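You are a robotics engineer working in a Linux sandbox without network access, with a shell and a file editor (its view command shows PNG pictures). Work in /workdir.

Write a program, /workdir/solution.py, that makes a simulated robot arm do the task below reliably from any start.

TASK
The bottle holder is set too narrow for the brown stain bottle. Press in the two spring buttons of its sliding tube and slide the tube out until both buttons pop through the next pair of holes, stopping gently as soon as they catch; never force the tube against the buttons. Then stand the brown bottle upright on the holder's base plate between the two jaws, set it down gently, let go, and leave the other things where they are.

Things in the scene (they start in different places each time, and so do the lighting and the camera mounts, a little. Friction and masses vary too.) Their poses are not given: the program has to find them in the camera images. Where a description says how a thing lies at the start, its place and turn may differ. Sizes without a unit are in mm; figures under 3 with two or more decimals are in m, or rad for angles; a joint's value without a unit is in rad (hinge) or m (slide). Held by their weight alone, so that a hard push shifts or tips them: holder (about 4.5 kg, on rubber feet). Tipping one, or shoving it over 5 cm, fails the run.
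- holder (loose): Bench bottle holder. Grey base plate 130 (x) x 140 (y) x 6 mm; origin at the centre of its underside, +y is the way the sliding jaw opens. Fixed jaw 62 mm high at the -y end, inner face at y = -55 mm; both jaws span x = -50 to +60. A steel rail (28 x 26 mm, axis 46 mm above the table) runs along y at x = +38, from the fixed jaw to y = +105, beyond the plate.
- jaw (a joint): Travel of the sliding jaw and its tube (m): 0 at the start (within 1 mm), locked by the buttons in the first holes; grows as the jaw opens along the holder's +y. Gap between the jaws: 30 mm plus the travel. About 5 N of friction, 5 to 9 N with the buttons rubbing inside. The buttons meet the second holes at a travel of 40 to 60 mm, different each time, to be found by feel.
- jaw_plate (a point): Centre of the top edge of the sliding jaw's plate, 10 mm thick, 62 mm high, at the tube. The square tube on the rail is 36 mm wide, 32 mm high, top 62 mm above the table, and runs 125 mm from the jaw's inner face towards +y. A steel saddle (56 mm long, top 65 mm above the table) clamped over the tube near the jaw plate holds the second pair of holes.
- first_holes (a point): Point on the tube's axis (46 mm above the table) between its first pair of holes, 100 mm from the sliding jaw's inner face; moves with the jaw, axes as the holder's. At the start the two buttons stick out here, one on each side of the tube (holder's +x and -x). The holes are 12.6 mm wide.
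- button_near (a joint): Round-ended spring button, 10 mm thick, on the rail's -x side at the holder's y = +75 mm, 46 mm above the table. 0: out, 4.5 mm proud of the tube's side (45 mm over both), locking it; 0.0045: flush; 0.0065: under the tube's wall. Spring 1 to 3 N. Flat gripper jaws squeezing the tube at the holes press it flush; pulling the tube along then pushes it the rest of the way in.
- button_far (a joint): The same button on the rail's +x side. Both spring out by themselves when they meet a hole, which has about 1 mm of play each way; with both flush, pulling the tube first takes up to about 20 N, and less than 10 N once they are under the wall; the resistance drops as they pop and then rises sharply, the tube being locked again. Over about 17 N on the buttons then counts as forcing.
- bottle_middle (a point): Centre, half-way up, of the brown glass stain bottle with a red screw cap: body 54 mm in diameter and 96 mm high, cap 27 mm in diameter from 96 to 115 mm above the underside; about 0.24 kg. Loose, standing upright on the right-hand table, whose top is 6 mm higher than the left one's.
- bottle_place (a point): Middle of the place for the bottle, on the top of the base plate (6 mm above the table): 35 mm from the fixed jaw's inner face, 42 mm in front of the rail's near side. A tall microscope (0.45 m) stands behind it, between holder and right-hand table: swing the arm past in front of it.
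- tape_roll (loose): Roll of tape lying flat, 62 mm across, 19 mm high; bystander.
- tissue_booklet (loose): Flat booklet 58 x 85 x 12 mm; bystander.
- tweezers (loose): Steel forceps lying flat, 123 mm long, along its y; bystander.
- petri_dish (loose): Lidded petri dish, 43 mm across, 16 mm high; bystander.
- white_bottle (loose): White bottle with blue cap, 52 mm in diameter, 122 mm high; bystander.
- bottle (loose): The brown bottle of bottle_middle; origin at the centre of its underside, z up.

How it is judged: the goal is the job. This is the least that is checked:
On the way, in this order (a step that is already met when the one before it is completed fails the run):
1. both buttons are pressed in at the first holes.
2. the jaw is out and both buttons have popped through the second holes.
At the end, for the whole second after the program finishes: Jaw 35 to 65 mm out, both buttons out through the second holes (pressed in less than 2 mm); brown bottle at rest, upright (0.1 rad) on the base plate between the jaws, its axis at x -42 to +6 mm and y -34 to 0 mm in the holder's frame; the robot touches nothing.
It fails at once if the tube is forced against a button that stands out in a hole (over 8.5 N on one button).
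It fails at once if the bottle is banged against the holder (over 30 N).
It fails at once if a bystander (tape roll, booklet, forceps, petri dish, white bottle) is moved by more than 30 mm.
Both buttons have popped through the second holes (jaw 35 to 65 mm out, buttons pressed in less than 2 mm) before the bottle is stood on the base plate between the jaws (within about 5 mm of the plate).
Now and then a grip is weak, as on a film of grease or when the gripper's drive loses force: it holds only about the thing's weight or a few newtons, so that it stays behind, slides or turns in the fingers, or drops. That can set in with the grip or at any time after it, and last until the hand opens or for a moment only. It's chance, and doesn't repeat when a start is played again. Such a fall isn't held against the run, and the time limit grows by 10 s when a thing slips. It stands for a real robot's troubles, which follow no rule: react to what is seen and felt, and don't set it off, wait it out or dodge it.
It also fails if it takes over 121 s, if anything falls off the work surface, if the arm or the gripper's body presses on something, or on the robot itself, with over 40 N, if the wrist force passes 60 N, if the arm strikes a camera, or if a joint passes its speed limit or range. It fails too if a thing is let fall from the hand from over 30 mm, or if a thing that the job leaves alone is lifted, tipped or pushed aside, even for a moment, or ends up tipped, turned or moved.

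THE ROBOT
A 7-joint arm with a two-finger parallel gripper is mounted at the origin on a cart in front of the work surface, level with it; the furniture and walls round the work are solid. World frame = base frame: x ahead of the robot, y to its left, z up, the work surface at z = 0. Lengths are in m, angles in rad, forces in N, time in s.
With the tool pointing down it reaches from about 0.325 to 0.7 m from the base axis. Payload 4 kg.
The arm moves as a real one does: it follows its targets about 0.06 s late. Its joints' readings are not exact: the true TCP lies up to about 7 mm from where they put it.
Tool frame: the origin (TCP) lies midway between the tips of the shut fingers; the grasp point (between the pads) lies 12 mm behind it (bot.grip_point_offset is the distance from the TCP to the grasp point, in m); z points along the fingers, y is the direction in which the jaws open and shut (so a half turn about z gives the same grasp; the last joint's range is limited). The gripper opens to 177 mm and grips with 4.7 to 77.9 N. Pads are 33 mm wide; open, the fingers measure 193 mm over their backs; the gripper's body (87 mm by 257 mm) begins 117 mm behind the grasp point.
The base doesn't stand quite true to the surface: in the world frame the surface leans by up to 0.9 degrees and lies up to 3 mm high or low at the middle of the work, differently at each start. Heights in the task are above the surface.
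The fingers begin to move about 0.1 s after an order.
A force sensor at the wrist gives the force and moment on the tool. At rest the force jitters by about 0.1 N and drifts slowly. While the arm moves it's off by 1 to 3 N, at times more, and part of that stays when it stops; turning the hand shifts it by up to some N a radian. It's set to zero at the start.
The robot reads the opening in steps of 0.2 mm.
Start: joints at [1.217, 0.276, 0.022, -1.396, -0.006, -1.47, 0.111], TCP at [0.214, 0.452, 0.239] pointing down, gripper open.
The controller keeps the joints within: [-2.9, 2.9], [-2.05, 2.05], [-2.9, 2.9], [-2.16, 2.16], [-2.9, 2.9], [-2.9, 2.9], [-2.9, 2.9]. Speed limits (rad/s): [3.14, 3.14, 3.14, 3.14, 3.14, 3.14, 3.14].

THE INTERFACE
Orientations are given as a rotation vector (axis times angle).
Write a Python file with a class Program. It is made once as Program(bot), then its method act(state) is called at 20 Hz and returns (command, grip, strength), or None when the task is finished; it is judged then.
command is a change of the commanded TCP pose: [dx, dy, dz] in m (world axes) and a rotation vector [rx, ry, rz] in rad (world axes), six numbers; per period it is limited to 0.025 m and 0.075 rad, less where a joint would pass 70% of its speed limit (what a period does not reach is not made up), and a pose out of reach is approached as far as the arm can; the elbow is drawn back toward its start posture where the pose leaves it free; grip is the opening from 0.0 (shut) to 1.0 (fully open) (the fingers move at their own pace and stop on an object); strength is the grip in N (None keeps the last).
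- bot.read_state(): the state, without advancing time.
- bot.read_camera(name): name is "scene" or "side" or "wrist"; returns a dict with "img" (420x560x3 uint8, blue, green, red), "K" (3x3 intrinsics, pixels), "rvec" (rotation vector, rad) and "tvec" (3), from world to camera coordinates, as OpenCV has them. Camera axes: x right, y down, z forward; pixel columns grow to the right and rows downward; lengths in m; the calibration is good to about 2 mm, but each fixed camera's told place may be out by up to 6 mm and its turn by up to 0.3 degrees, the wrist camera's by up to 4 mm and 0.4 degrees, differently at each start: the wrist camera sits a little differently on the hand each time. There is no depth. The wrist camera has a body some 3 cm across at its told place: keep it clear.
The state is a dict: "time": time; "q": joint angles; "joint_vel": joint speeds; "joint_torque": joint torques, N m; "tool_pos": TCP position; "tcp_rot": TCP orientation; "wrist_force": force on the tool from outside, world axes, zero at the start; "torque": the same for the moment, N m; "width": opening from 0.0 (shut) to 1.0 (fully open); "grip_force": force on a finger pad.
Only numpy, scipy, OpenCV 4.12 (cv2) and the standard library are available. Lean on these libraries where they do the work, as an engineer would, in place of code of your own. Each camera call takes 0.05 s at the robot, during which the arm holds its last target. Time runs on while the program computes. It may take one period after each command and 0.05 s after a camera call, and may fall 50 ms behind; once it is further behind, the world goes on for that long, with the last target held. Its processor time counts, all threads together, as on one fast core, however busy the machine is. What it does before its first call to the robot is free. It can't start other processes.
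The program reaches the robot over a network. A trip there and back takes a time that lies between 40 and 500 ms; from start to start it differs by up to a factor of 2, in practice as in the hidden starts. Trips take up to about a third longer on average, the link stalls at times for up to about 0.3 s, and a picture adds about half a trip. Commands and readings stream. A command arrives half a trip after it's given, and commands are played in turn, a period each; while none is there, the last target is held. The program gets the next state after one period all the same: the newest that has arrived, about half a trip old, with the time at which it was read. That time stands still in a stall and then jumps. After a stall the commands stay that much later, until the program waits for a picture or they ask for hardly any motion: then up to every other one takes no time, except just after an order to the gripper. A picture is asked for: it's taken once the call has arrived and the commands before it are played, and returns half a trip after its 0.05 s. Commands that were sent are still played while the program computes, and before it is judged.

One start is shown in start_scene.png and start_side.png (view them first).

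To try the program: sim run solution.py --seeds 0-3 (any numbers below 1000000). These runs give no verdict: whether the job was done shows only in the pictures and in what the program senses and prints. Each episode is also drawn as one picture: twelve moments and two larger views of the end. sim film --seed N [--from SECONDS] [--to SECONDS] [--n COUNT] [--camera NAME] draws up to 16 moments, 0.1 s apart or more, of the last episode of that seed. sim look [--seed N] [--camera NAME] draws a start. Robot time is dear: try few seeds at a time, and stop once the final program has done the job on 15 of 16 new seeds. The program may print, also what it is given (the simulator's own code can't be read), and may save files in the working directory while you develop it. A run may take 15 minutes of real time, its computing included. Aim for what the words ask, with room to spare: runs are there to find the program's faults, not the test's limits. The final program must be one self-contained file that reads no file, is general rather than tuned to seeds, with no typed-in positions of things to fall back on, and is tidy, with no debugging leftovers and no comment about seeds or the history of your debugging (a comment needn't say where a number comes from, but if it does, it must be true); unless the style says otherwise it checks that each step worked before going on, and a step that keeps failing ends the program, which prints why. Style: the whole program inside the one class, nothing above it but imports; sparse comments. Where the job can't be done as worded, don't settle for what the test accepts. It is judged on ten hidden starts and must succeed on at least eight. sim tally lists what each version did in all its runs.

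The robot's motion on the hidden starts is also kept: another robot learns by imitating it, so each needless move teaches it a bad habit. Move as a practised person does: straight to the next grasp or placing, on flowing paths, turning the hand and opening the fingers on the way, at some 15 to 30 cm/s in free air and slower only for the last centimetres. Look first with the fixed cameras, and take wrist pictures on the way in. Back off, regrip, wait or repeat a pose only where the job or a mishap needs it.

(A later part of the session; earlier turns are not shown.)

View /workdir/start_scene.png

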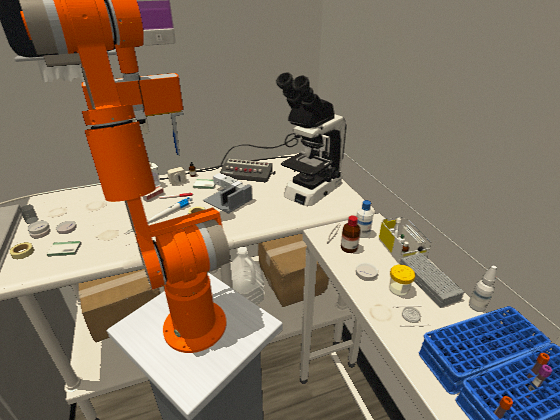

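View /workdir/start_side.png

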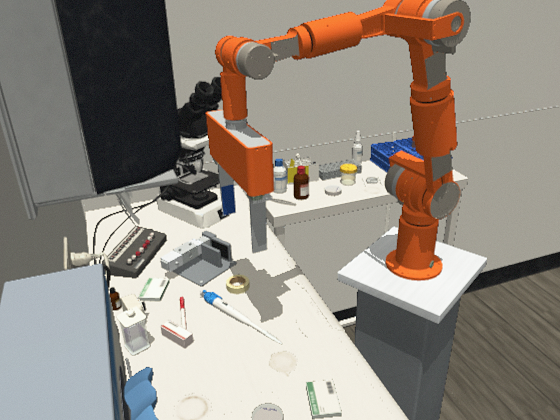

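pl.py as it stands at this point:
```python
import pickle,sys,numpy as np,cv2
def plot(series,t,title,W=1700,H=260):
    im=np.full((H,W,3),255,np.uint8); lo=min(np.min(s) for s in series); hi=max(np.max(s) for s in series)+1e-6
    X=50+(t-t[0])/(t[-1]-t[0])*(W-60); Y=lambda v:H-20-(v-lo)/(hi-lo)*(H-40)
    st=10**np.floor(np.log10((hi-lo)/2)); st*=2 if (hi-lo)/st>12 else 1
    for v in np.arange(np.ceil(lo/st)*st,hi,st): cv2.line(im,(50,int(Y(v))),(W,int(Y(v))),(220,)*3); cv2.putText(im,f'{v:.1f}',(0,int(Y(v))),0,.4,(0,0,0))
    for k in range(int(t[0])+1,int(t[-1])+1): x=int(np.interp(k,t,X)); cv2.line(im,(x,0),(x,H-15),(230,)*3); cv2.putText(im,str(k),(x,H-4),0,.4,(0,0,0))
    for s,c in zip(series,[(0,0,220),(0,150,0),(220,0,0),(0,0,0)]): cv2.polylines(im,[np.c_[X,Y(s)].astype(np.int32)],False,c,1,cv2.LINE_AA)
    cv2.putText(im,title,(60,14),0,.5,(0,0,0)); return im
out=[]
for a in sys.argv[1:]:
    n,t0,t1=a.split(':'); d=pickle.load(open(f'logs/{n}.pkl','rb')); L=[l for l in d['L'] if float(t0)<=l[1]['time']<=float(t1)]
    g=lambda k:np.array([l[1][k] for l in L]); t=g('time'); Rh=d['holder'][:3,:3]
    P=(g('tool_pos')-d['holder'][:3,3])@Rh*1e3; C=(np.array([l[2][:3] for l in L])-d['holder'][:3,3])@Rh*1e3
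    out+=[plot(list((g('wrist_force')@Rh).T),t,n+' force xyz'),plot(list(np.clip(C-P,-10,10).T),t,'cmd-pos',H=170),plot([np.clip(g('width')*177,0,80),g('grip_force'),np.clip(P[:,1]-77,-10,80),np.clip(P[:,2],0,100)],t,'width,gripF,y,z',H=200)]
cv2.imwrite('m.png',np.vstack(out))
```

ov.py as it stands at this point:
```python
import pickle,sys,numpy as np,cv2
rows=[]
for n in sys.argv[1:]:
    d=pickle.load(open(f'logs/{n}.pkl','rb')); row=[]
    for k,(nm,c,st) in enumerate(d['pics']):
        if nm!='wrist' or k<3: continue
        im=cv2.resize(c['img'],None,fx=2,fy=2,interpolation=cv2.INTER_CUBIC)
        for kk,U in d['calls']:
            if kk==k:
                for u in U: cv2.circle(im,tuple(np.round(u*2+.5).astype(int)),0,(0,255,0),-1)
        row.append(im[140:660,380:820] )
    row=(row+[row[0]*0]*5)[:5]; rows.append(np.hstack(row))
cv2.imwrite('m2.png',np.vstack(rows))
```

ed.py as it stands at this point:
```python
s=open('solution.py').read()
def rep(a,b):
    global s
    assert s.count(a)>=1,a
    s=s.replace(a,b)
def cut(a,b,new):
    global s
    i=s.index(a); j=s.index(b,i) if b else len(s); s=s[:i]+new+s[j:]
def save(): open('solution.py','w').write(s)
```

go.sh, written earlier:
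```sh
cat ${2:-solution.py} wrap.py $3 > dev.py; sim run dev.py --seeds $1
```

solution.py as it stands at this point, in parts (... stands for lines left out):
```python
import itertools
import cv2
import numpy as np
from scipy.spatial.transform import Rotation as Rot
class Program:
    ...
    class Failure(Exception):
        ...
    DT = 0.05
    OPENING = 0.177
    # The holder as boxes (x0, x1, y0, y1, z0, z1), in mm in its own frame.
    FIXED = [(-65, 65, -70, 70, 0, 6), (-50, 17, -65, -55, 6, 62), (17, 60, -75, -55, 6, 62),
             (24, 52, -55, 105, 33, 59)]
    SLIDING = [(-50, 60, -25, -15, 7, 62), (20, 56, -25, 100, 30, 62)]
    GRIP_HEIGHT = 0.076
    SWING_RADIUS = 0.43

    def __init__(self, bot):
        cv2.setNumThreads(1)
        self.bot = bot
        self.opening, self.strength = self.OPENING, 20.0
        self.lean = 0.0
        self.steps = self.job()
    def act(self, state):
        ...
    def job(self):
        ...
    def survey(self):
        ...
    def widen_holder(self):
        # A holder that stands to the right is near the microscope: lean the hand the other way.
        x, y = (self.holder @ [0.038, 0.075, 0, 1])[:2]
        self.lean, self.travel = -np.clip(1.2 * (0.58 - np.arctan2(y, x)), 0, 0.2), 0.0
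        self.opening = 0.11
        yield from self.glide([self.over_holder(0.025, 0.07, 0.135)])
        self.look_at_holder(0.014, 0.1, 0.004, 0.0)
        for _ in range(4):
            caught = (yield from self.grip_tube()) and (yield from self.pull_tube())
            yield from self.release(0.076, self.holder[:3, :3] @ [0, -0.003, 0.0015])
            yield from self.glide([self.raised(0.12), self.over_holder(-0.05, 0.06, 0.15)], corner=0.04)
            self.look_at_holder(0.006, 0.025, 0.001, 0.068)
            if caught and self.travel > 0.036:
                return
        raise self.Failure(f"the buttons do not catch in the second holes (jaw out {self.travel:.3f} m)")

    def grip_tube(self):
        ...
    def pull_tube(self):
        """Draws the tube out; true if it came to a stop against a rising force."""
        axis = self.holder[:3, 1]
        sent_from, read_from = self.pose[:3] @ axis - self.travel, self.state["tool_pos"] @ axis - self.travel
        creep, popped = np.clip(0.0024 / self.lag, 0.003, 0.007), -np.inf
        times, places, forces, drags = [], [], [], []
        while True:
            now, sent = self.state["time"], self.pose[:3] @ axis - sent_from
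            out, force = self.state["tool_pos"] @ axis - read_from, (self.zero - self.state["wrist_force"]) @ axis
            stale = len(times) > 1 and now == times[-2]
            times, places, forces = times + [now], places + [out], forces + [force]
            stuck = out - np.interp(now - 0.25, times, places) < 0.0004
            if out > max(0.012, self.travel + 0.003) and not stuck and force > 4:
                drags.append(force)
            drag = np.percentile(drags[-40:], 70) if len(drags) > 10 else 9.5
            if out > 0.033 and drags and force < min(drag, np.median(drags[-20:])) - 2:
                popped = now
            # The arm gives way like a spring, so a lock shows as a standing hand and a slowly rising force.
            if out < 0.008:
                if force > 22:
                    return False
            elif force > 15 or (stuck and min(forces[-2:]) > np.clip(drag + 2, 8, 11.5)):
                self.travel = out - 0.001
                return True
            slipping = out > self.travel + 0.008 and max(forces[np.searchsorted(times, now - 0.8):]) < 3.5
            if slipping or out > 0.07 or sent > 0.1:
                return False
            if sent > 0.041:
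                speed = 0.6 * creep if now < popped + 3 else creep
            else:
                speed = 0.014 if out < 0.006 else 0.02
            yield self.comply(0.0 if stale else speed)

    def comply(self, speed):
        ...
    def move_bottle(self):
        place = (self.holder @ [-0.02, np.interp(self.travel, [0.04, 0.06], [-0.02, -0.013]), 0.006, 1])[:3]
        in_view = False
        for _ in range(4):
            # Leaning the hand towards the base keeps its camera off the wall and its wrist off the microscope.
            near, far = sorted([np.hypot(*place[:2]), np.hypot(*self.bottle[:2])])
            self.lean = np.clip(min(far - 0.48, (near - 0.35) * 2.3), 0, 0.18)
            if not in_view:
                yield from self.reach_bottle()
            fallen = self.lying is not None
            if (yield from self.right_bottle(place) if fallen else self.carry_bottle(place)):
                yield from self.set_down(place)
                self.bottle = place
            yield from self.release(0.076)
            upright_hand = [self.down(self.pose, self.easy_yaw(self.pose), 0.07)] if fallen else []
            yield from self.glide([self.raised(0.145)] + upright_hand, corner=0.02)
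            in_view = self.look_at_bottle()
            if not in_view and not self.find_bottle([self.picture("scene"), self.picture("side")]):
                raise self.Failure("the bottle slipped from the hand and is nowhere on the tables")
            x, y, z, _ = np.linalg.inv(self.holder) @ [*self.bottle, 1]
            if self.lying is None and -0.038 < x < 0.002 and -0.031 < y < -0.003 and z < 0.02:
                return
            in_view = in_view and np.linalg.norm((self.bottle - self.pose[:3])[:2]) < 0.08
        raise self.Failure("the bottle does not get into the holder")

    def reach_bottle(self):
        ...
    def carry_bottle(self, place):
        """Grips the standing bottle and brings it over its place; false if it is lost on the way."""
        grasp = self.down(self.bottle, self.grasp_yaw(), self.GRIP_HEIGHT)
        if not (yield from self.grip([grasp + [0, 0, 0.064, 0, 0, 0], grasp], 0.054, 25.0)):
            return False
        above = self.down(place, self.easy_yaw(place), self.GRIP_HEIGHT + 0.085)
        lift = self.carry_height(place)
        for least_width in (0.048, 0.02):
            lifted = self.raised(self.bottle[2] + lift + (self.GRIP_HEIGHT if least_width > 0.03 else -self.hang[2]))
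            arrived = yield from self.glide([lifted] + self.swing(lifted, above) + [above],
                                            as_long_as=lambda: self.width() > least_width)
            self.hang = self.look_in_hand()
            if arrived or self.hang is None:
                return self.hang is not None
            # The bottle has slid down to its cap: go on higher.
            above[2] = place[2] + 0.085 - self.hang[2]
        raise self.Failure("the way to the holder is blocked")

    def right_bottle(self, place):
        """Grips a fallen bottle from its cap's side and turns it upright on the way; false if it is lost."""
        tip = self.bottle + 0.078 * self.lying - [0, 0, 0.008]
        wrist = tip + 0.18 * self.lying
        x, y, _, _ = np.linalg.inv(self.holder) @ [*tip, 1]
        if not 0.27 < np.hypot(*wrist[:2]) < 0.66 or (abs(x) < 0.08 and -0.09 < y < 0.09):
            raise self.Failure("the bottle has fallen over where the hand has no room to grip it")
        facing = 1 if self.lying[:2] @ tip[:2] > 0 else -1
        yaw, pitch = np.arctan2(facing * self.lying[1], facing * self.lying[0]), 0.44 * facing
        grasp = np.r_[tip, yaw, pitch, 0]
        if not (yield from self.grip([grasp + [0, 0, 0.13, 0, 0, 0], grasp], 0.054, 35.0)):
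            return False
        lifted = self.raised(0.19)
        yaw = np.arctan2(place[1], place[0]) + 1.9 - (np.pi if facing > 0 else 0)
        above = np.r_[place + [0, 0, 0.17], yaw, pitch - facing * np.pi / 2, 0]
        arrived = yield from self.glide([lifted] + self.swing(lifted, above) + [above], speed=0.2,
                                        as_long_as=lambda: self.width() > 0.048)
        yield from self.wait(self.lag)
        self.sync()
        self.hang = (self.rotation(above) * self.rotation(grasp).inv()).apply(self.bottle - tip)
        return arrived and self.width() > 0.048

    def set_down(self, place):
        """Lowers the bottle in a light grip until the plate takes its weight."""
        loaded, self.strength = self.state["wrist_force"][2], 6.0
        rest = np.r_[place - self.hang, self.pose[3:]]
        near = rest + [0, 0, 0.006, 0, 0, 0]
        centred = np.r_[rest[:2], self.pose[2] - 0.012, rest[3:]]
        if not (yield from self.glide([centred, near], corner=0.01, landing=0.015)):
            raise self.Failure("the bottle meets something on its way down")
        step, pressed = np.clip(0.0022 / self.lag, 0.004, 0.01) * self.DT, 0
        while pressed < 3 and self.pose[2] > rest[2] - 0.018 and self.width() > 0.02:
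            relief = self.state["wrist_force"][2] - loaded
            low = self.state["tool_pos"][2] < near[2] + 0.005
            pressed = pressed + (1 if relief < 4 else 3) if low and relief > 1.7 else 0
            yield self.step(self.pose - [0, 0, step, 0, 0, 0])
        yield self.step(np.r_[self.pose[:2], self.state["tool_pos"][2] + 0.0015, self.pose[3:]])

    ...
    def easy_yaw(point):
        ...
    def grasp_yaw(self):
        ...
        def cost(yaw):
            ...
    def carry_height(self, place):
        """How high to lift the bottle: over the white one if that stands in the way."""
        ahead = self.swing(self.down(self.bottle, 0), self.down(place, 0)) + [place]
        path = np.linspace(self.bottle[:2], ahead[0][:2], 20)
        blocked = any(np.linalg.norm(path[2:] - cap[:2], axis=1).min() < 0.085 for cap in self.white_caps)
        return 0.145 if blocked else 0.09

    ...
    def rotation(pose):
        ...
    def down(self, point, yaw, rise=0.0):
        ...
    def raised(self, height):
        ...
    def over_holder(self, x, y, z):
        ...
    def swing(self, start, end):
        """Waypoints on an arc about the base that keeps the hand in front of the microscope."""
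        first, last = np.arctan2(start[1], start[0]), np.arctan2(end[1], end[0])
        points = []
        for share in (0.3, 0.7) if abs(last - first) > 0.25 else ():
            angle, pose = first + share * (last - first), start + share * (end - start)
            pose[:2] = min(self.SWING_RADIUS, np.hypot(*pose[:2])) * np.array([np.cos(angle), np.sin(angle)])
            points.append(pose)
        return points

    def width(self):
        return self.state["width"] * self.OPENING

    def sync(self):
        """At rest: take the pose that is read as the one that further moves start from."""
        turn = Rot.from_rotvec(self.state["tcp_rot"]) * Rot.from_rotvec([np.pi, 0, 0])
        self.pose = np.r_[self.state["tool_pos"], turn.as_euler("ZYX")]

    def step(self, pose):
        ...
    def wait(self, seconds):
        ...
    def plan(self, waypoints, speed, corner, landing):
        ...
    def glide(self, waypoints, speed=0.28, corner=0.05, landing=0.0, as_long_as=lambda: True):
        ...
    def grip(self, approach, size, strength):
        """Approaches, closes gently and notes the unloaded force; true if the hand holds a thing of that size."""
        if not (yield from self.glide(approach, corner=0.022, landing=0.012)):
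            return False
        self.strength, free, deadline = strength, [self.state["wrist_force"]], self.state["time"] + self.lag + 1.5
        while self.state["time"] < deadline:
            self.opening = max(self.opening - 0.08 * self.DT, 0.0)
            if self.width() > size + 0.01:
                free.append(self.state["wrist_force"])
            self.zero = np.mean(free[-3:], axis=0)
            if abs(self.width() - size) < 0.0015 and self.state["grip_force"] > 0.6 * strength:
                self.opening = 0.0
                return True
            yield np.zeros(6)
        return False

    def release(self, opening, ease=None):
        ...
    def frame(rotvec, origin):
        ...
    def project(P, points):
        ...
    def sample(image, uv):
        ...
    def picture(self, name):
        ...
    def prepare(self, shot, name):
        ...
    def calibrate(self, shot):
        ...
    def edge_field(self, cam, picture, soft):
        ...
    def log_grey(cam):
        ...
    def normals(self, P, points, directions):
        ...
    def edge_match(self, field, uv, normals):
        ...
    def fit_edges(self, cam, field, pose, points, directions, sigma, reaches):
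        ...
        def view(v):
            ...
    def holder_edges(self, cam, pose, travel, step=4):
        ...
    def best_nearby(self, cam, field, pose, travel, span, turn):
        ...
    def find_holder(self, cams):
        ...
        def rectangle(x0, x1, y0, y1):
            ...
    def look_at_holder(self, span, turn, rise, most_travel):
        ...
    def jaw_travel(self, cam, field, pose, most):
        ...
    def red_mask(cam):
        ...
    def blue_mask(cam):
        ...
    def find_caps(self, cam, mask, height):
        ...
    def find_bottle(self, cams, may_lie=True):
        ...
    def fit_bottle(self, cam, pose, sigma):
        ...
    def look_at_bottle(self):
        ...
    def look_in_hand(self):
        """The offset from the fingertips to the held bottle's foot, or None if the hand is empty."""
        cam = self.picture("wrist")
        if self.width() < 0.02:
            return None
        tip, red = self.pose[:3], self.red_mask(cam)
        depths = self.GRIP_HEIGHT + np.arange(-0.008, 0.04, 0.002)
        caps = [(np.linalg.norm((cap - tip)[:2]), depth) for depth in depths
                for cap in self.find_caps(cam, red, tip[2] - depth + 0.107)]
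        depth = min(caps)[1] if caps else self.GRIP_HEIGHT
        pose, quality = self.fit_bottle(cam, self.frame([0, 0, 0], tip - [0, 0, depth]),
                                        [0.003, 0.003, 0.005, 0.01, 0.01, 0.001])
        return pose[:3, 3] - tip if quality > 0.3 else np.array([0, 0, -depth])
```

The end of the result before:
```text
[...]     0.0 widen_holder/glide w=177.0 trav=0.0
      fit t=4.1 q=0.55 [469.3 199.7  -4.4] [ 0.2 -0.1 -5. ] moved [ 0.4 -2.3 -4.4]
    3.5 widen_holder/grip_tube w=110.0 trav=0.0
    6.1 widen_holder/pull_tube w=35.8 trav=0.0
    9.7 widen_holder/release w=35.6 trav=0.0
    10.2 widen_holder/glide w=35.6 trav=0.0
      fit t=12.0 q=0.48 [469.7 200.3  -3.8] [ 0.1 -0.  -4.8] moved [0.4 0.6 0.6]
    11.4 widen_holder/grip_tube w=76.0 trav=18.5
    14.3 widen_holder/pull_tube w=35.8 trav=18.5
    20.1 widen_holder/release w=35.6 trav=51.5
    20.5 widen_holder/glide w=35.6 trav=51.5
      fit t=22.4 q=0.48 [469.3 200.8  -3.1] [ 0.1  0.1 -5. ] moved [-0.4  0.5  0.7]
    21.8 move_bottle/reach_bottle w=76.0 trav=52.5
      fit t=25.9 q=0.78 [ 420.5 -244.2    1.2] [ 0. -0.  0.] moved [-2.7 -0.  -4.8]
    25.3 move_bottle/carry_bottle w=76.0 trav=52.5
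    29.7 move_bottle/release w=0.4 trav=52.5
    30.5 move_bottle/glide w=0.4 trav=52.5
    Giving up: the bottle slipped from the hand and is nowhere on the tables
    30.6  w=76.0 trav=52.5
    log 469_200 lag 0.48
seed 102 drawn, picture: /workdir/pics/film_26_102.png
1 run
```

```bash
cd /workdir; sim film --seed 102 --from 28 --to 31 --n 12 --camera scene; python3 pl.py 399_281:21:36 469_200:6:31; python3 ov.py 399_281
```

View /workdir/m.png

View /workdir/pics/part_2_102.png

```text
picture: /workdir/pics/part_2_102.png
```

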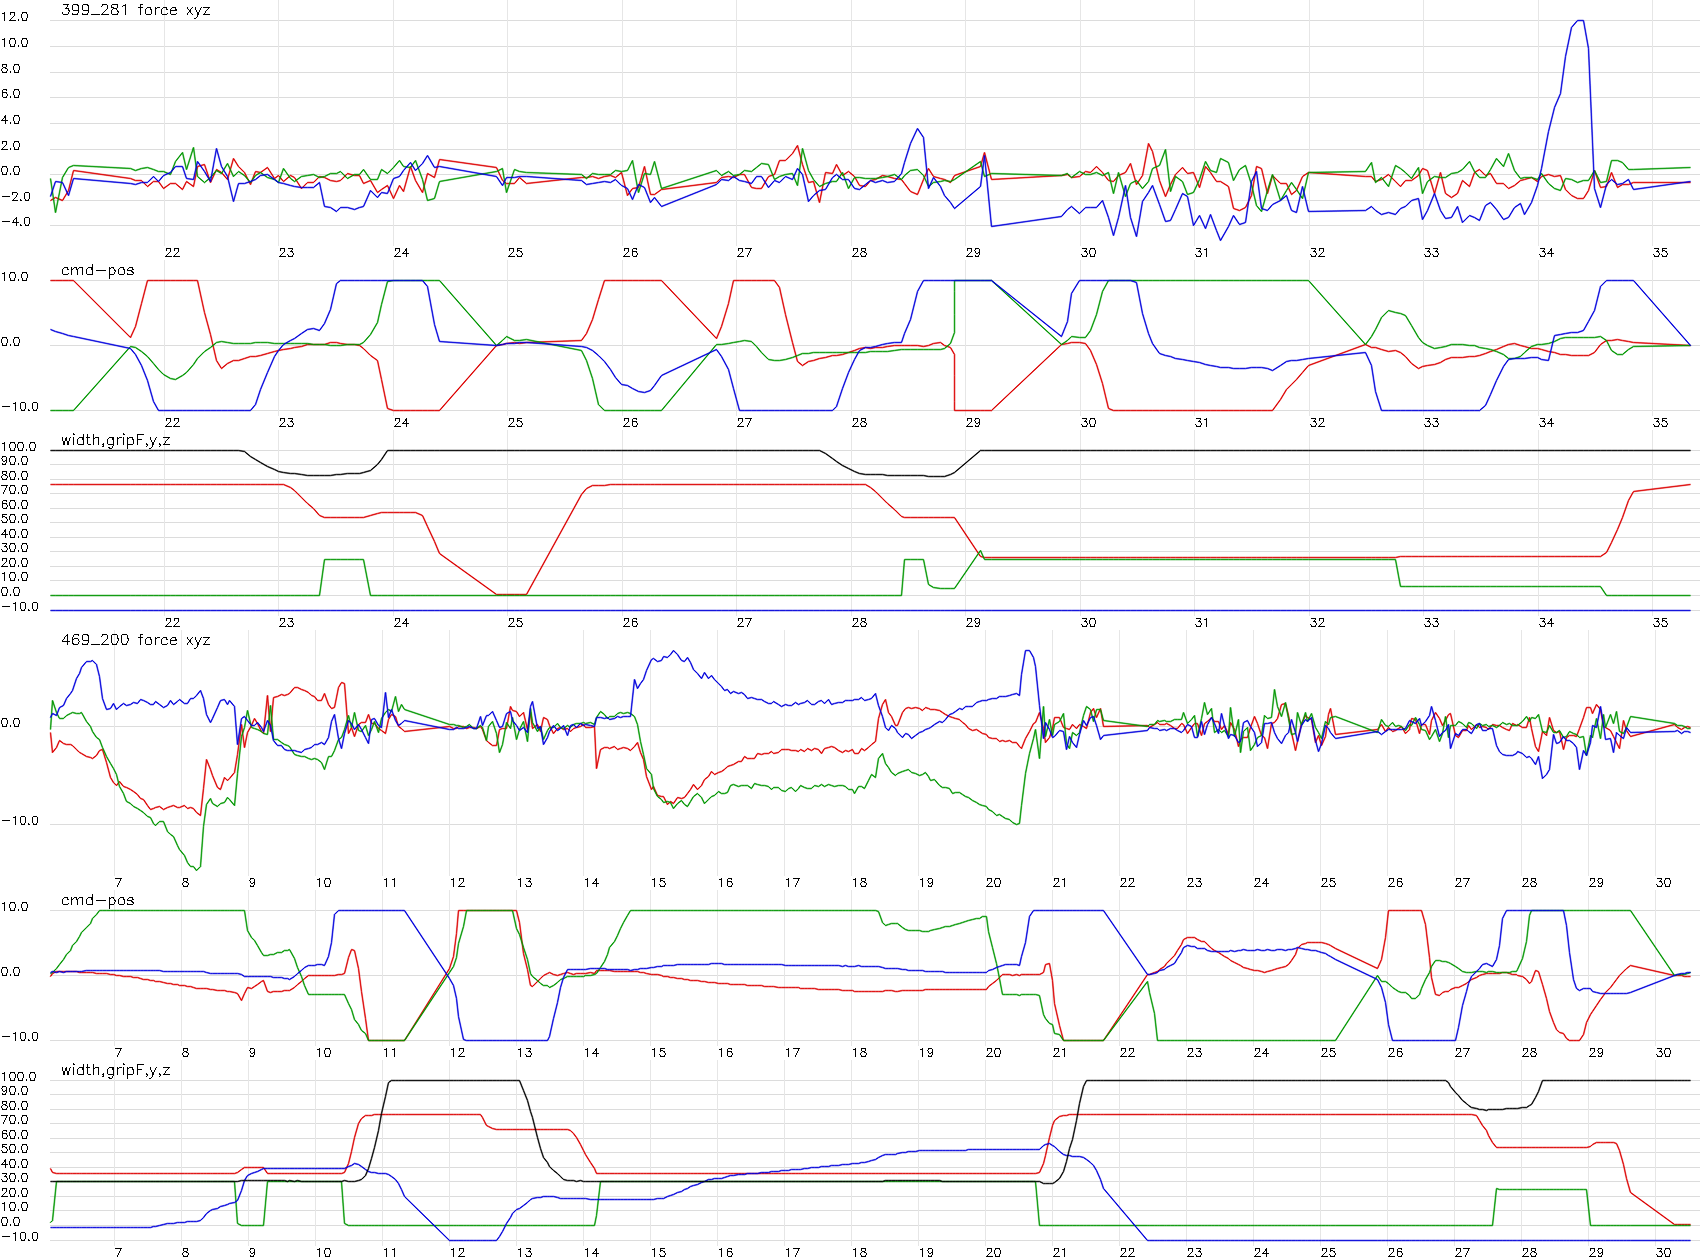

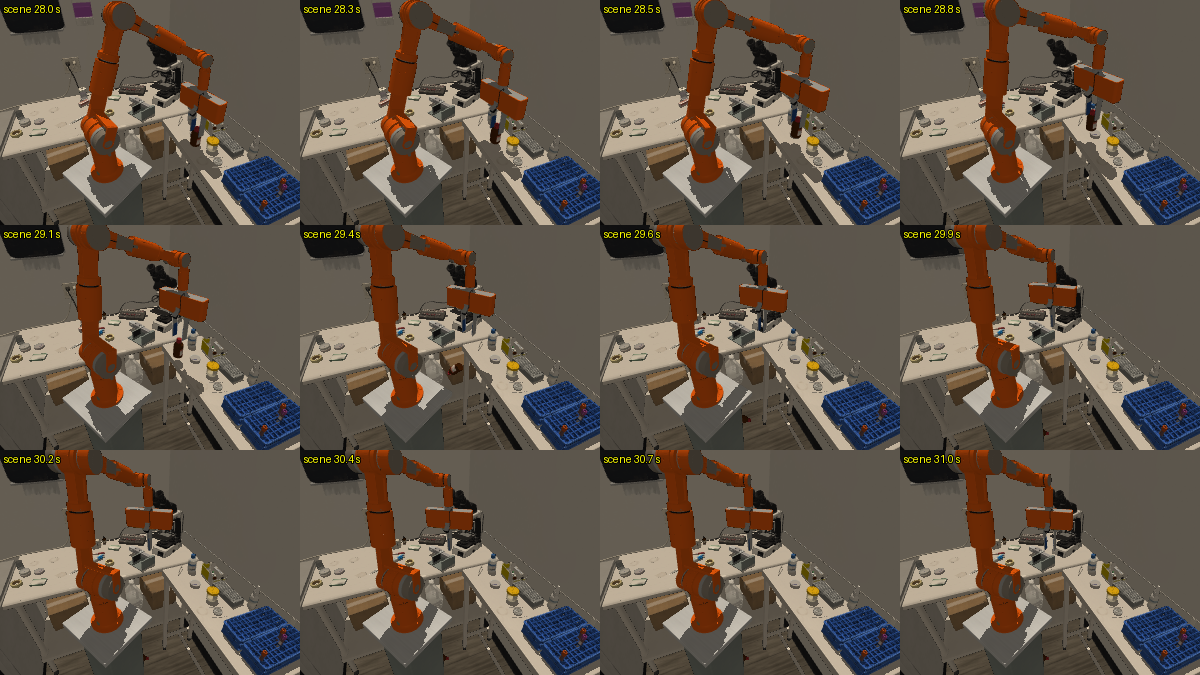

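```bash
cd /workdir; python3 - <<'E'
from ed import *
cut('''        lift = self.carry_height(place)''','    def right_bottle','''        lift, self.hang = self.carry_height(place), np.array([0, 0, -self.GRIP_HEIGHT])
        for _ in range(3):
            width, firm = self.width(), self.firm()
            above[2] = place[2] + 0.085 - self.hang[2]
            lifted = self.raised(self.bottle[2] + lift - self.hang[2])
            arrived = yield from self.glide([lifted] + self.swing(lifted, above) + [above],
                                            as_long_as=lambda: self.width() > width - 0.005 and self.firm() >= firm)
            if not self.look_in_hand():
                return False
            if arrived:
                return True
            if not self.firm() and np.linalg.norm((self.pose[:3] - self.bottle)[:2]) < 0.06:
                yield from self.set_down(self.bottle)
                return False
        raise self.Failure("the bottle cannot be brought to the holder")

''')
rep('''        above = self.down(place, self.easy_yaw(place), self.GRIP_HEIGHT + 0.085)''','''        above = self.down(place, self.easy_yaw(place))''')
rep('''        loaded, self.strength = self.state["wrist_force"][2], 6.0
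''','''        loaded = self.state["wrist_force"][2]
        if self.firm():
            self.strength = 6.0
''')
rep('until the plate takes its weight','until its weight is taken off the hand')
rep('''self.pose[2] - 0.012, rest[3:]]''','''max(self.pose[2] - 0.012, near[2] + 0.002), rest[3:]]''')
rep('''    def sync(self)''','''    def firm(self):
        return bool(self.state["grip_force"] > 0.6 * self.strength)

    def sync(self)''')
rep('self.state["grip_force"] > 0.6 * strength','self.firm()')
rep('''"""The offset from the fingertips to the held bottle's foot, or None if the hand is empty."""''','''"""Measures the offset from the fingertips to the held bottle's foot; false if the hand is empty."""''')
rep('''        if self.width() < 0.02:
            return None''','''        if self.width() < 0.02:
            return False''')
rep('''        return pose[:3, 3] - tip if quality > 0.3 else np.array([0, 0, -depth])''','''        self.hang = pose[:3, 3] - tip if quality > 0.3 else np.array([0, 0, -depth])
        return True''')
rep('''    SWING_RADIUS = 0.43
''','')
rep('''            pose[:2] = min(self.SWING_RADIUS, np.hypot(*pose[:2])) * np.array([np.cos(angle), np.sin(angle)])''',
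'''            radius = np.interp(share, [0, 1], [np.hypot(*start[:2]), np.hypot(*end[:2])])
            radius = min(radius, np.interp(angle, [-0.05, 0.15], [0.5, 0.44]))
            pose[:2] = radius * np.cos(angle), radius * np.sin(angle)''')
rep('''        path = np.linspace(self.bottle[:2], ahead[0][:2], 20)
        blocked = any(np.linalg.norm(path[2:] - cap[:2], axis=1).min() < 0.085 for cap in self.white_caps)''',
'''        knots = np.array([point[:2] for point in [self.bottle] + ahead])
        path = np.linspace(knots[:-1], knots[1:], 20, axis=1).reshape(-1, 2)[2:]
        blocked = any(np.linalg.norm(path - cap[:2], axis=1).min() < 0.085 for cap in self.white_caps)''')
save()
E
cat > topple.py <<'E'

Logged=Program
class Program(Logged):
    done=False
    def carry_bottle(s,place):
        if s.done: return (yield from Logged.carry_bottle(s,place))
        s.done=True
        g=s.down(s.bottle,s.grasp_yaw(),s.GRIP_HEIGHT)
        yield from s.grip([g+[0,0,.064,0,0,0],g],.054,25.)
        q=g+[s.D[0],s.D[1],0,s.D[2],0,0]
        yield from s.glide([g+[0,0,.05,0,0,0],q+[0,0,.05,0,0,0],q+[0,0,.004,0,s.D[3],0]])
        yield from s.release(.09); yield from s.wait(.6)
        yield from s.glide([q+[0,0,.07,0,0,0]])
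        return False
    def right_bottle(s,place):
        print('lying',s.bottle*1e3,s.lying*100); return (yield from Logged.right_bottle(s,place))
E
(cat topple.py; echo "    D=(-.04,-.02,.9,-.6)") > f3.py; (cat topple.py; echo "    D=(0,0,1.0,.65)") > f4.py
rm logs/*; sh go.sh 101 solution.py f3.py | tail -22;  sh go.sh 100 solution.py f4.py | tail -22; python3 clr.py
```

```text
    2.8 widen_holder/grip_tube w=110.0 trav=0.0
    5.2 widen_holder/pull_tube w=35.8 trav=0.0
    10.4 widen_holder/release w=35.6 trav=42.7
    10.9 widen_holder/glide w=35.6 trav=42.7
      fit t=12.7 q=0.60 [399.5 282.   -4.6] [ 0.  -0.3  3.6] moved [-0.4 -0.1  0.4]
    12.1 move_bottle/reach_bottle w=76.0 trav=43.5
      fit t=15.8 q=0.80 [591.2 -95.5   4.9] [ 0.  -0.1  0. ] moved [-0.7 -0.9 -1.1]
    15.3 move_bottle/carry_bottle w=76.0 trav=43.5
    21.5 move_bottle/release w=90.0 trav=43.5
    21.7 move_bottle/glide w=90.0 trav=43.5
    21.8 move_bottle/reach_bottle w=76.0 trav=43.5
      fit t=24.8 q=0.11 [ 429.4 -100.1    1.6] [-0.  0.  0.] moved [ 2.   2.6 -1.4]
    lying [468.7 -31.2  30. ] [-58.8 -80.9  -0. ]
    24.4 move_bottle/right_bottle w=76.0 trav=43.5
    32.3 move_bottle/set_down w=53.8 trav=43.5
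    34.8 move_bottle/release w=53.8 trav=43.5
    35.0 move_bottle/glide w=53.8 trav=43.5
      fit t=38.2 q=0.60 [380.9 261.4   0.8] [-0. -0.  0.] moved [-1.7 -2.4 -2.2]
    37.7  w=76.0 trav=43.5
    log 399_281 lag 0.38
seed 101 drawn, picture: /workdir/pics/film_27_101.png
1 run
seed 100: stopped at 19.57 s: the arm or the gripper's body pressed on something with over 40 N (arm wrist1 on microscope_c28) (19.57 s, 0.19 s of it while the program computed)
  peaks (forces smoothed over 0.04 s; joint_speed as a share of its limit): {'wrist_N': 16.96, 'joint_speed': 0.35}
  printed:
      fit t=1.1 q=0.56 [-0.8  0.1  0.5] [-0.  0.  0.] moved [-0.8  0.1  0.5]
    0.0 widen_holder/glide w=177.0 trav=0.0
      fit t=2.9 q=0.51 [346.1 333.6  -1.1] [  0.   -0.1 -12.6] moved [ 0.5 -0.  -1.1]
    2.5 widen_holder/grip_tube w=110.0 trav=0.0
    4.7 widen_holder/pull_tube w=35.6 trav=0.0
    10.4 widen_holder/release w=35.6 trav=48.1
    10.9 widen_holder/glide w=35.6 trav=48.1
      fit t=12.5 q=0.52 [344.6 333.9  -0.5] [ -0.    0.  -12.6] moved [ 0.4 -0.1  0.6]
    12.1 move_bottle/reach_bottle w=76.0 trav=49.0
      fit t=15.7 q=0.78 [ 492.1 -113.5    2.6] [-0.  0.  0.] moved [-2.3 -1.1 -3.4]
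    15.2 move_bottle/carry_bottle w=76.0 trav=49.0
seed 100 drawn, picture: /workdir/pics/film_28_100.png
1 run
logs/399_281.pkl cam-mic 73@15 cam-wall 107@17 body-mic 25@30 body-wall 64@19 col 96@30 | break 13.9 catch [11.5] set 7.7 q4 -2.05 lag 0.38
```

```bash
cd /workdir; sim film --seed 101 --from 23 --to 39 --n 16 --camera side
```

View /workdir/pics/part_3_101.png

```text
picture: /workdir/pics/part_3_101.png
```

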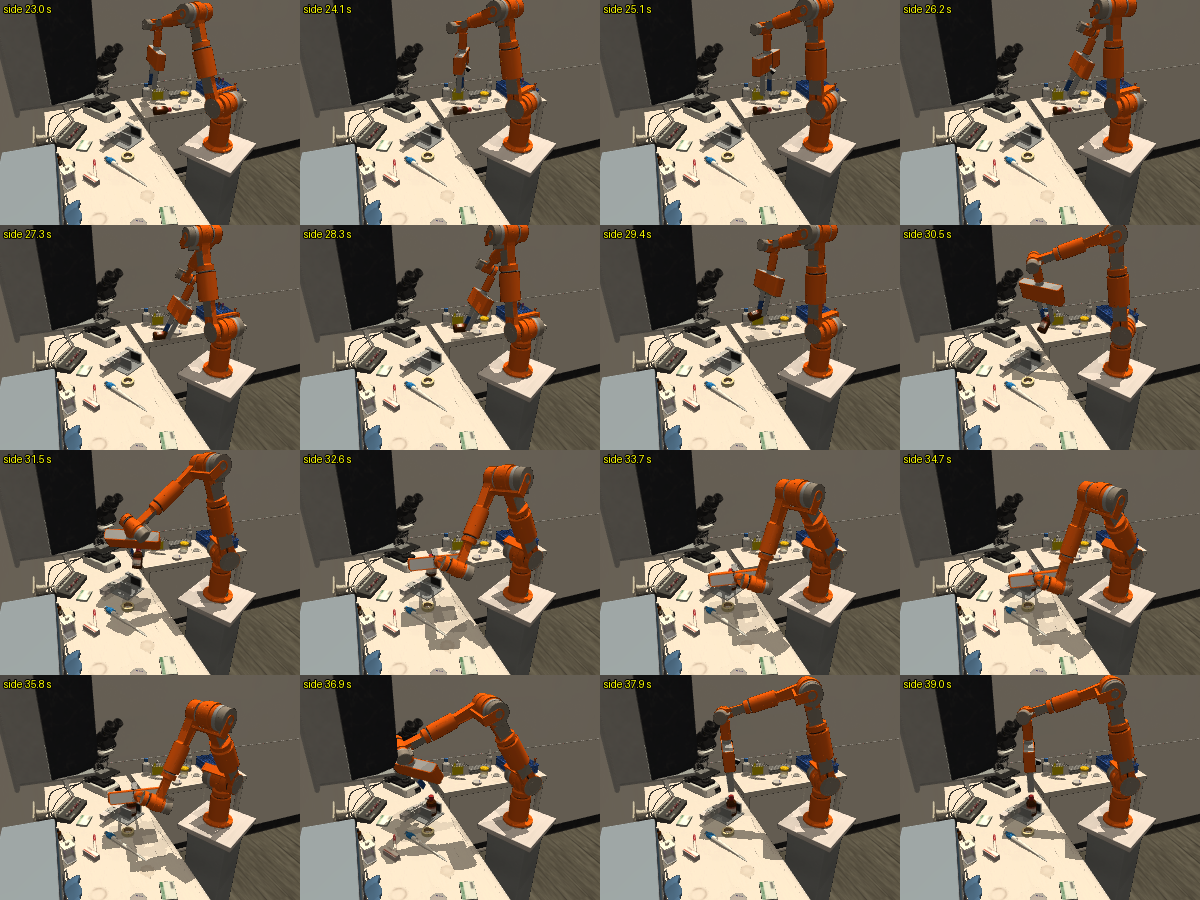

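```bash
cd /workdir; python3 - <<'E'
from ed import *
rep('''        if not 0.27 < np.hypot(*wrist[:2]) < 0.66 or (abs(x) < 0.08 and -0.09 < y < 0.09):''','''        room = 0.5 if 0 < np.arctan2(wrist[1], wrist[0]) < 0.55 else 0.62  # to the microscope, or else the wall
        if not 0.27 < np.hypot(*wrist[:2]) < room or (abs(x) < 0.08 and abs(y) < 0.09):''')
rep('''            if out < 0.008:''','''            if out < 0.011:''')
rep('''            if caught and self.travel > 0.036:
                return
''','''            if caught and self.travel > 0.036:
                return
            print(f"No catch with the jaw {self.travel * 1000:.0f} mm out: gripping the tube anew.")
''')
rep('''and z < 0.02:
                return
''','''and z < 0.02:
                print(f"Done: jaw {self.travel * 1000:.0f} mm out, bottle at x {x * 1000:.0f}, y {y * 1000:.0f} mm.")
                return
            print("The bottle is not in its place: gripping it anew.")
''')
rep('''            if not self.firm() and np.linalg''','''            print("The grip on the bottle has slipped.")
            if not self.firm() and np.linalg''')
save()
E
sed -n 1,345p solution.py; awk 'length>120' solution.py
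```

```text
import itertools

import cv2
import numpy as np
from scipy.spatial.transform import Rotation as Rot


class Program:
    """Widens the bottle holder by feel, then stands the brown bottle between its jaws.

    A hand pose is (x, y, z, yaw, pitch, roll); with zero pitch and roll the fingers point down.
    """

    class Failure(Exception):
        pass

    DT = 0.05
    OPENING = 0.177
    # The holder as boxes (x0, x1, y0, y1, z0, z1), in mm in its own frame.
    FIXED = [(-65, 65, -70, 70, 0, 6), (-50, 17, -65, -55, 6, 62), (17, 60, -75, -55, 6, 62),
             (24, 52, -55, 105, 33, 59)]
    SLIDING = [(-50, 60, -25, -15, 7, 62), (20, 56, -25, 100, 30, 62)]
    GRIP_HEIGHT = 0.076

    def __init__(self, bot):
        cv2.setNumThreads(1)
        self.bot = bot
        self.opening, self.strength = self.OPENING, 20.0
        self.lean = 0.0
        self.steps = self.job()

    def act(self, state):
        self.state = state
        try:
            command = next(self.steps, None)
        except self.Failure as failure:
            print("Giving up:", failure)
            return None
        if command is None:
            return None
        return command, self.opening / self.OPENING, self.strength

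    # ---- The job

    def job(self):
        self.survey()
        yield from self.widen_holder()
        yield from self.move_bottle()

    def survey(self):
        scene = self.picture("scene")
        start = self.state["time"]
        side, wrist = self.picture("side"), self.bot.read_camera("wrist")
        self.state = self.bot.read_state()
        trip = ((self.state["time"] - start) / 2 - 0.05) / 1.5
        self.lag = float(np.clip(trip + 0.12, 0.15, 0.8))
        self.calibrate(wrist)
        self.sync()
        self.holder = self.find_holder([scene, side, self.prepare(wrist, "wrist")])
        if not self.find_bottle([scene, side], may_lie=False):
            raise self.Failure("the brown bottle is not in sight")
        self.white_caps = self.find_caps(scene, self.blue_mask(scene), 0.118)

    def widen_holder(self):
        # A holder that stands to the right is near the microscope: lean the hand the other way.
        x, y = (self.holder @ [0.038, 0.075, 0, 1])[:2]
        self.lean, self.travel = -np.clip(1.2 * (0.58 - np.arctan2(y, x)), 0, 0.2), 0.0
        self.opening = 0.11
        yield from self.glide([self.over_holder(0.025, 0.07, 0.135)])
        self.look_at_holder(0.014, 0.1, 0.004, 0.0)
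        for _ in range(4):
            caught = (yield from self.grip_tube()) and (yield from self.pull_tube())
            yield from self.release(0.076, self.holder[:3, :3] @ [0, -0.003, 0.0015])
            yield from self.glide([self.raised(0.12), self.over_holder(-0.05, 0.06, 0.15)], corner=0.04)
            self.look_at_holder(0.006, 0.025, 0.001, 0.068)
            if caught and self.travel > 0.036:
                return
            print(f"No catch with the jaw {self.travel * 1000:.0f} mm out: gripping the tube anew.")
        raise self.Failure(f"the buttons do not catch in the second holes (jaw out {self.travel:.3f} m)")

    def grip_tube(self):
        """Squeezes the tube at the first holes; true if the opening shows both buttons flush."""
        y = 0.077 + self.travel
        self.opening = 0.066
        return (yield from self.grip([self.over_holder(0.038, y, z) for z in (0.1, 0.032)], 0.036, 30.0))

    def pull_tube(self):
        """Draws the tube out; true if it came to a stop against a rising force."""
        axis = self.holder[:3, 1]
        sent_from, read_from = self.pose[:3] @ axis - self.travel, self.state["tool_pos"] @ axis - self.travel
        creep, popped = np.clip(0.0024 / self.lag, 0.003, 0.007), -np.inf
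        times, places, forces, drags = [], [], [], []
        while True:
            now, sent = self.state["time"], self.pose[:3] @ axis - sent_from
            out, force = self.state["tool_pos"] @ axis - read_from, (self.zero - self.state["wrist_force"]) @ axis
            stale = len(times) > 1 and now == times[-2]
            times, places, forces = times + [now], places + [out], forces + [force]
            stuck = out - np.interp(now - 0.25, times, places) < 0.0004
            if out > max(0.012, self.travel + 0.003) and not stuck and force > 4:
                drags.append(force)
            drag = np.percentile(drags[-40:], 70) if len(drags) > 10 else 9.5
            if out > 0.033 and drags and force < min(drag, np.median(drags[-20:])) - 2:
                popped = now
            # The arm gives way like a spring, so a lock shows as a standing hand and a slowly rising force.
            if out < 0.011:
                if force > 22:
                    return False
            elif force > 15 or (stuck and min(forces[-2:]) > np.clip(drag + 2, 8, 11.5)):
                self.travel = out - 0.001
                return True
            slipping = out > self.travel + 0.008 and max(forces[np.searchsorted(times, now - 0.8):]) < 3.5
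            if slipping or out > 0.07 or sent > 0.1:
                return False
            if sent > 0.041:
                speed = 0.6 * creep if now < popped + 3 else creep
            else:
                speed = 0.014 if out < 0.006 else 0.02
            yield self.comply(0.0 if stale else speed)

    def comply(self, speed):
        """One step along the tube, giving way sideways and bearing lightly down on the holder."""
        axes = self.holder[:3, :3]
        load = (self.state["wrist_force"] - self.zero) @ axes - [0, 0, 3]
        velocity = np.clip(load * 1e-4 / max(self.lag, 0.3), -0.004, 0.004)
        velocity[1] = speed
        return self.step(self.pose + np.r_[axes @ velocity * self.DT, 0, 0, 0])

    def move_bottle(self):
        place = (self.holder @ [-0.02, np.interp(self.travel, [0.04, 0.06], [-0.02, -0.013]), 0.006, 1])[:3]
        in_view = False
        for _ in range(4):
            # Leaning the hand towards the base keeps its camera off the wall and its wrist off the microscope.
            near, far = sorted([np.hypot(*place[:2]), np.hypot(*self.bottle[:2])])
            self.lean = np.clip(min(far - 0.48, (near - 0.35) * 2.3), 0, 0.18)
            if not in_view:
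                yield from self.reach_bottle()
            fallen = self.lying is not None
            if (yield from self.right_bottle(place) if fallen else self.carry_bottle(place)):
                yield from self.set_down(place)
                self.bottle = place
            yield from self.release(0.076)
            upright_hand = [self.down(self.pose, self.easy_yaw(self.pose), 0.07)] if fallen else []
            yield from self.glide([self.raised(0.145)] + upright_hand, corner=0.02)
            in_view = self.look_at_bottle()
            if not in_view and not self.find_bottle([self.picture("scene"), self.picture("side")]):
                raise self.Failure("the bottle slipped from the hand and is nowhere on the tables")
            x, y, z, _ = np.linalg.inv(self.holder) @ [*self.bottle, 1]
            if self.lying is None and -0.038 < x < 0.002 and -0.031 < y < -0.003 and z < 0.02:
                print(f"Done: jaw {self.travel * 1000:.0f} mm out, bottle at x {x * 1000:.0f}, y {y * 1000:.0f} mm.")
                return
            print("The bottle is not in its place: gripping it anew.")
            in_view = in_view and np.linalg.norm((self.bottle - self.pose[:3])[:2]) < 0.08
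        raise self.Failure("the bottle does not get into the holder")

    def reach_bottle(self):
        yaw = self.grasp_yaw()
        middle = self.bottle if self.lying is None else self.bottle + 0.06 * self.lying - [0, 0, 0.027]
        view = self.down(middle - 0.025 * np.array([np.cos(yaw), np.sin(yaw), 0]), yaw, 0.155)
        yield from self.glide(self.swing(self.pose, view) + [view], corner=0.12)
        if not self.look_at_bottle():
            raise self.Failure("the wrist camera does not find the bottle")

    def carry_bottle(self, place):
        """Grips the standing bottle and brings it over its place; false if it is lost on the way."""
        grasp = self.down(self.bottle, self.grasp_yaw(), self.GRIP_HEIGHT)
        if not (yield from self.grip([grasp + [0, 0, 0.064, 0, 0, 0], grasp], 0.054, 25.0)):
            return False
        above = self.down(place, self.easy_yaw(place))
        lift, self.hang = self.carry_height(place), np.array([0, 0, -self.GRIP_HEIGHT])
        for _ in range(3):
            width, firm = self.width(), self.firm()
            above[2] = place[2] + 0.085 - self.hang[2]
            lifted = self.raised(self.bottle[2] + lift - self.hang[2])
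            arrived = yield from self.glide([lifted] + self.swing(lifted, above) + [above],
                                            as_long_as=lambda: self.width() > width - 0.005 and self.firm() >= firm)
            if not self.look_in_hand():
                return False
            if arrived:
                return True
            print("The grip on the bottle has slipped.")
            if not self.firm() and np.linalg.norm((self.pose[:3] - self.bottle)[:2]) < 0.06:
                yield from self.set_down(self.bottle)
                return False
        raise self.Failure("the bottle cannot be brought to the holder")

    def right_bottle(self, place):
        """Grips a fallen bottle from its cap's side and turns it upright on the way; false if it is lost."""
        tip = self.bottle + 0.078 * self.lying - [0, 0, 0.008]
        wrist = tip + 0.18 * self.lying
        x, y, _, _ = np.linalg.inv(self.holder) @ [*tip, 1]
        room = 0.5 if 0 < np.arctan2(wrist[1], wrist[0]) < 0.55 else 0.62  # to the microscope, or else the wall
        if not 0.27 < np.hypot(*wrist[:2]) < room or (abs(x) < 0.08 and abs(y) < 0.09):
            raise self.Failure("the bottle has fallen over where the hand has no room to grip it")
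        facing = 1 if self.lying[:2] @ tip[:2] > 0 else -1
        yaw, pitch = np.arctan2(facing * self.lying[1], facing * self.lying[0]), 0.44 * facing
        grasp = np.r_[tip, yaw, pitch, 0]
        if not (yield from self.grip([grasp + [0, 0, 0.13, 0, 0, 0], grasp], 0.054, 35.0)):
            return False
        lifted = self.raised(0.19)
        yaw = np.arctan2(place[1], place[0]) + 1.9 - (np.pi if facing > 0 else 0)
        above = np.r_[place + [0, 0, 0.17], yaw, pitch - facing * np.pi / 2, 0]
        arrived = yield from self.glide([lifted] + self.swing(lifted, above) + [above], speed=0.2,
                                        as_long_as=lambda: self.width() > 0.048)
        yield from self.wait(self.lag)
        self.sync()
        self.hang = (self.rotation(above) * self.rotation(grasp).inv()).apply(self.bottle - tip)
        return arrived and self.width() > 0.048

    def set_down(self, place):
        """Lowers the bottle in a light grip until its weight is taken off the hand."""
        loaded = self.state["wrist_force"][2]
        if self.firm():
            self.strength = 6.0
        rest = np.r_[place - self.hang, self.pose[3:]]
        near = rest + [0, 0, 0.006, 0, 0, 0]
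        centred = np.r_[rest[:2], max(self.pose[2] - 0.012, near[2] + 0.002), rest[3:]]
        if not (yield from self.glide([centred, near], corner=0.01, landing=0.015)):
            raise self.Failure("the bottle meets something on its way down")
        step, pressed = np.clip(0.0022 / self.lag, 0.004, 0.01) * self.DT, 0
        while pressed < 3 and self.pose[2] > rest[2] - 0.018 and self.width() > 0.02:
            relief = self.state["wrist_force"][2] - loaded
            low = self.state["tool_pos"][2] < near[2] + 0.005
            pressed = pressed + (1 if relief < 4 else 3) if low and relief > 1.7 else 0
            yield self.step(self.pose - [0, 0, step, 0, 0, 0])
        yield self.step(np.r_[self.pose[:2], self.state["tool_pos"][2] + 0.0015, self.pose[3:]])

    @staticmethod
    def easy_yaw(point):
        """The yaw that lays the hand's long body across the line of reach."""
        return np.arctan2(point[1], point[0]) + 0.2

    def grasp_yaw(self):
        """A yaw near the easy one that keeps the fingers clear of the white bottle."""
        easy = self.easy_yaw(self.bottle)

        def cost(yaw):
            gaps = [0.014]
            for cap in self.white_caps:
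                ahead, across, _ = abs(Rot.from_rotvec([0, 0, -yaw]).apply(cap - self.bottle))
                gaps.append(np.hypot(max(ahead - 0.017, 0), max(across - 0.047, 0)) - 0.026)
            return abs(yaw - easy) * 0.008 - min(gaps)

        return min(easy + np.linspace(-1.5, 1.5, 31), key=cost)

    def carry_height(self, place):
        """How high to lift the bottle: over the white one if that stands in the way."""
        ahead = self.swing(self.down(self.bottle, 0), self.down(place, 0)) + [place]
        knots = np.array([point[:2] for point in [self.bottle] + ahead])
        path = np.linspace(knots[:-1], knots[1:], 20, axis=1).reshape(-1, 2)[2:]
        blocked = any(np.linalg.norm(path - cap[:2], axis=1).min() < 0.085 for cap in self.white_caps)
        return 0.145 if blocked else 0.09

    # ---- Motion

    @staticmethod
    def rotation(pose):
        return Rot.from_euler("ZYX", pose[3:]) * Rot.from_rotvec([np.pi, 0, 0])

    def down(self, point, yaw, rise=0.0):
        return np.array([point[0], point[1], point[2] + rise, yaw, -self.lean, 0.0])

    def raised(self, height):
        return np.r_[self.pose[:2], max(height, self.pose[2]), self.pose[3:]]

    def over_holder(self, x, y, z):
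        return self.down(self.holder @ [x, y, z, 1], np.arctan2(self.holder[1, 1], self.holder[0, 1]))

    def swing(self, start, end):
        """Waypoints on an arc about the base that keeps the hand in front of the microscope."""
        first, last = np.arctan2(start[1], start[0]), np.arctan2(end[1], end[0])
        points = []
        for share in (0.3, 0.7) if abs(last - first) > 0.25 else ():
            angle, pose = first + share * (last - first), start + share * (end - start)
            radius = np.interp(share, [0, 1], [np.hypot(*start[:2]), np.hypot(*end[:2])])
            radius = min(radius, np.interp(angle, [-0.05, 0.15], [0.5, 0.44]))
            pose[:2] = radius * np.cos(angle), radius * np.sin(angle)
            points.append(pose)
        return points

    def width(self):
        return self.state["width"] * self.OPENING

    def firm(self):
        return bool(self.state["grip_force"] > 0.6 * self.strength)

    def sync(self):
        """At rest: take the pose that is read as the one that further moves start from."""
        turn = Rot.from_rotvec(self.state["tcp_rot"]) * Rot.from_rotvec([np.pi, 0, 0])
        self.pose = np.r_[self.state["tool_pos"], turn.as_euler("ZYX")]

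    def step(self, pose):
        turn = self.rotation(pose) * self.rotation(self.pose).inv()
        command = np.r_[pose[:3] - self.pose[:3], turn.as_rotvec()]
        self.pose = np.array(pose)
        return command

    def wait(self, seconds):
        for _ in range(int(np.ceil(seconds / self.DT))):
            yield np.zeros(6)

    def plan(self, waypoints, speed, corner, landing):
        """Poses a period apart on a path with rounded corners, slowed in bends and for the landing."""
        scale, accel = np.array([1, 1, 1, 0.25, 0.25, 0.25]), 0.7
        knots = np.array([self.pose] + waypoints) * scale
        t = np.linspace(0, 1, 30)[:, None]
        path = [knots[:1]]
        for a, b, c in zip(knots, knots[1:], knots[2:]):
            enter, leave = (b + (p - b) * min(0.5, corner / (np.linalg.norm(p - b) + 1e-9)) for p in (a, c))
            path.append((1 - t) ** 2 * enter + 2 * t * (1 - t) * b + t ** 2 * leave)
        path = np.vstack(path + [knots[-1:]])
        along = np.r_[0, np.cumsum(np.linalg.norm(np.diff(path, axis=0), axis=1) + 1e-9)]
        s, ds = np.linspace(0, along[-1], int(along[-1] / 0.002) + 4, retstep=True)
        path = np.stack([np.interp(s, along, column) for column in path.T], 1)
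        bend = np.linalg.norm(np.gradient(np.gradient(path, ds, axis=0), ds, axis=0), axis=1)
        limit = np.minimum(speed ** 2, accel / (bend + 1e-6))
        limit[s > s[-1] - landing] = 0.05 ** 2
        limit[[0, -1]] = 0
        v = np.sqrt((limit + 2 * accel * abs(s[:, None] - s)).min(1))
        times = np.r_[0, np.cumsum(2 * ds / (v[1:] + v[:-1]))]
        ticks = np.linspace(0, times[-1], int(times[-1] / self.DT) + 2)[1:]
        return np.stack([np.interp(ticks, times, column) for column in path.T], 1) / scale

    def glide(self, waypoints, speed=0.28, corner=0.05, landing=0.0, as_long_as=lambda: True):
        """Follows the waypoints; false if the hand met something or had to brake on the way."""
        pace = np.zeros(6)
        for pose in self.plan(waypoints, speed, corner, landing):
            if np.linalg.norm(self.state["wrist_force"]) > 25:
                return False
            if not as_long_as():
                for share in (0.75, 0.5, 0.25):
                    yield self.step(self.pose + share * pace)
                return False
            pace = pose - self.pose
            yield self.step(pose)
        return True

    def grip(self, approach, size, strength):
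        """Approaches, closes gently and notes the unloaded force; true if the hand holds a thing of that size."""
        if not (yield from self.glide(approach, corner=0.022, landing=0.012)):
            return False
        self.strength, free, deadline = strength, [self.state["wrist_force"]], self.state["time"] + self.lag + 1.5
        while self.state["time"] < deadline:
            self.opening = max(self.opening - 0.08 * self.DT, 0.0)
            if self.width() > size + 0.01:
                free.append(self.state["wrist_force"])
```

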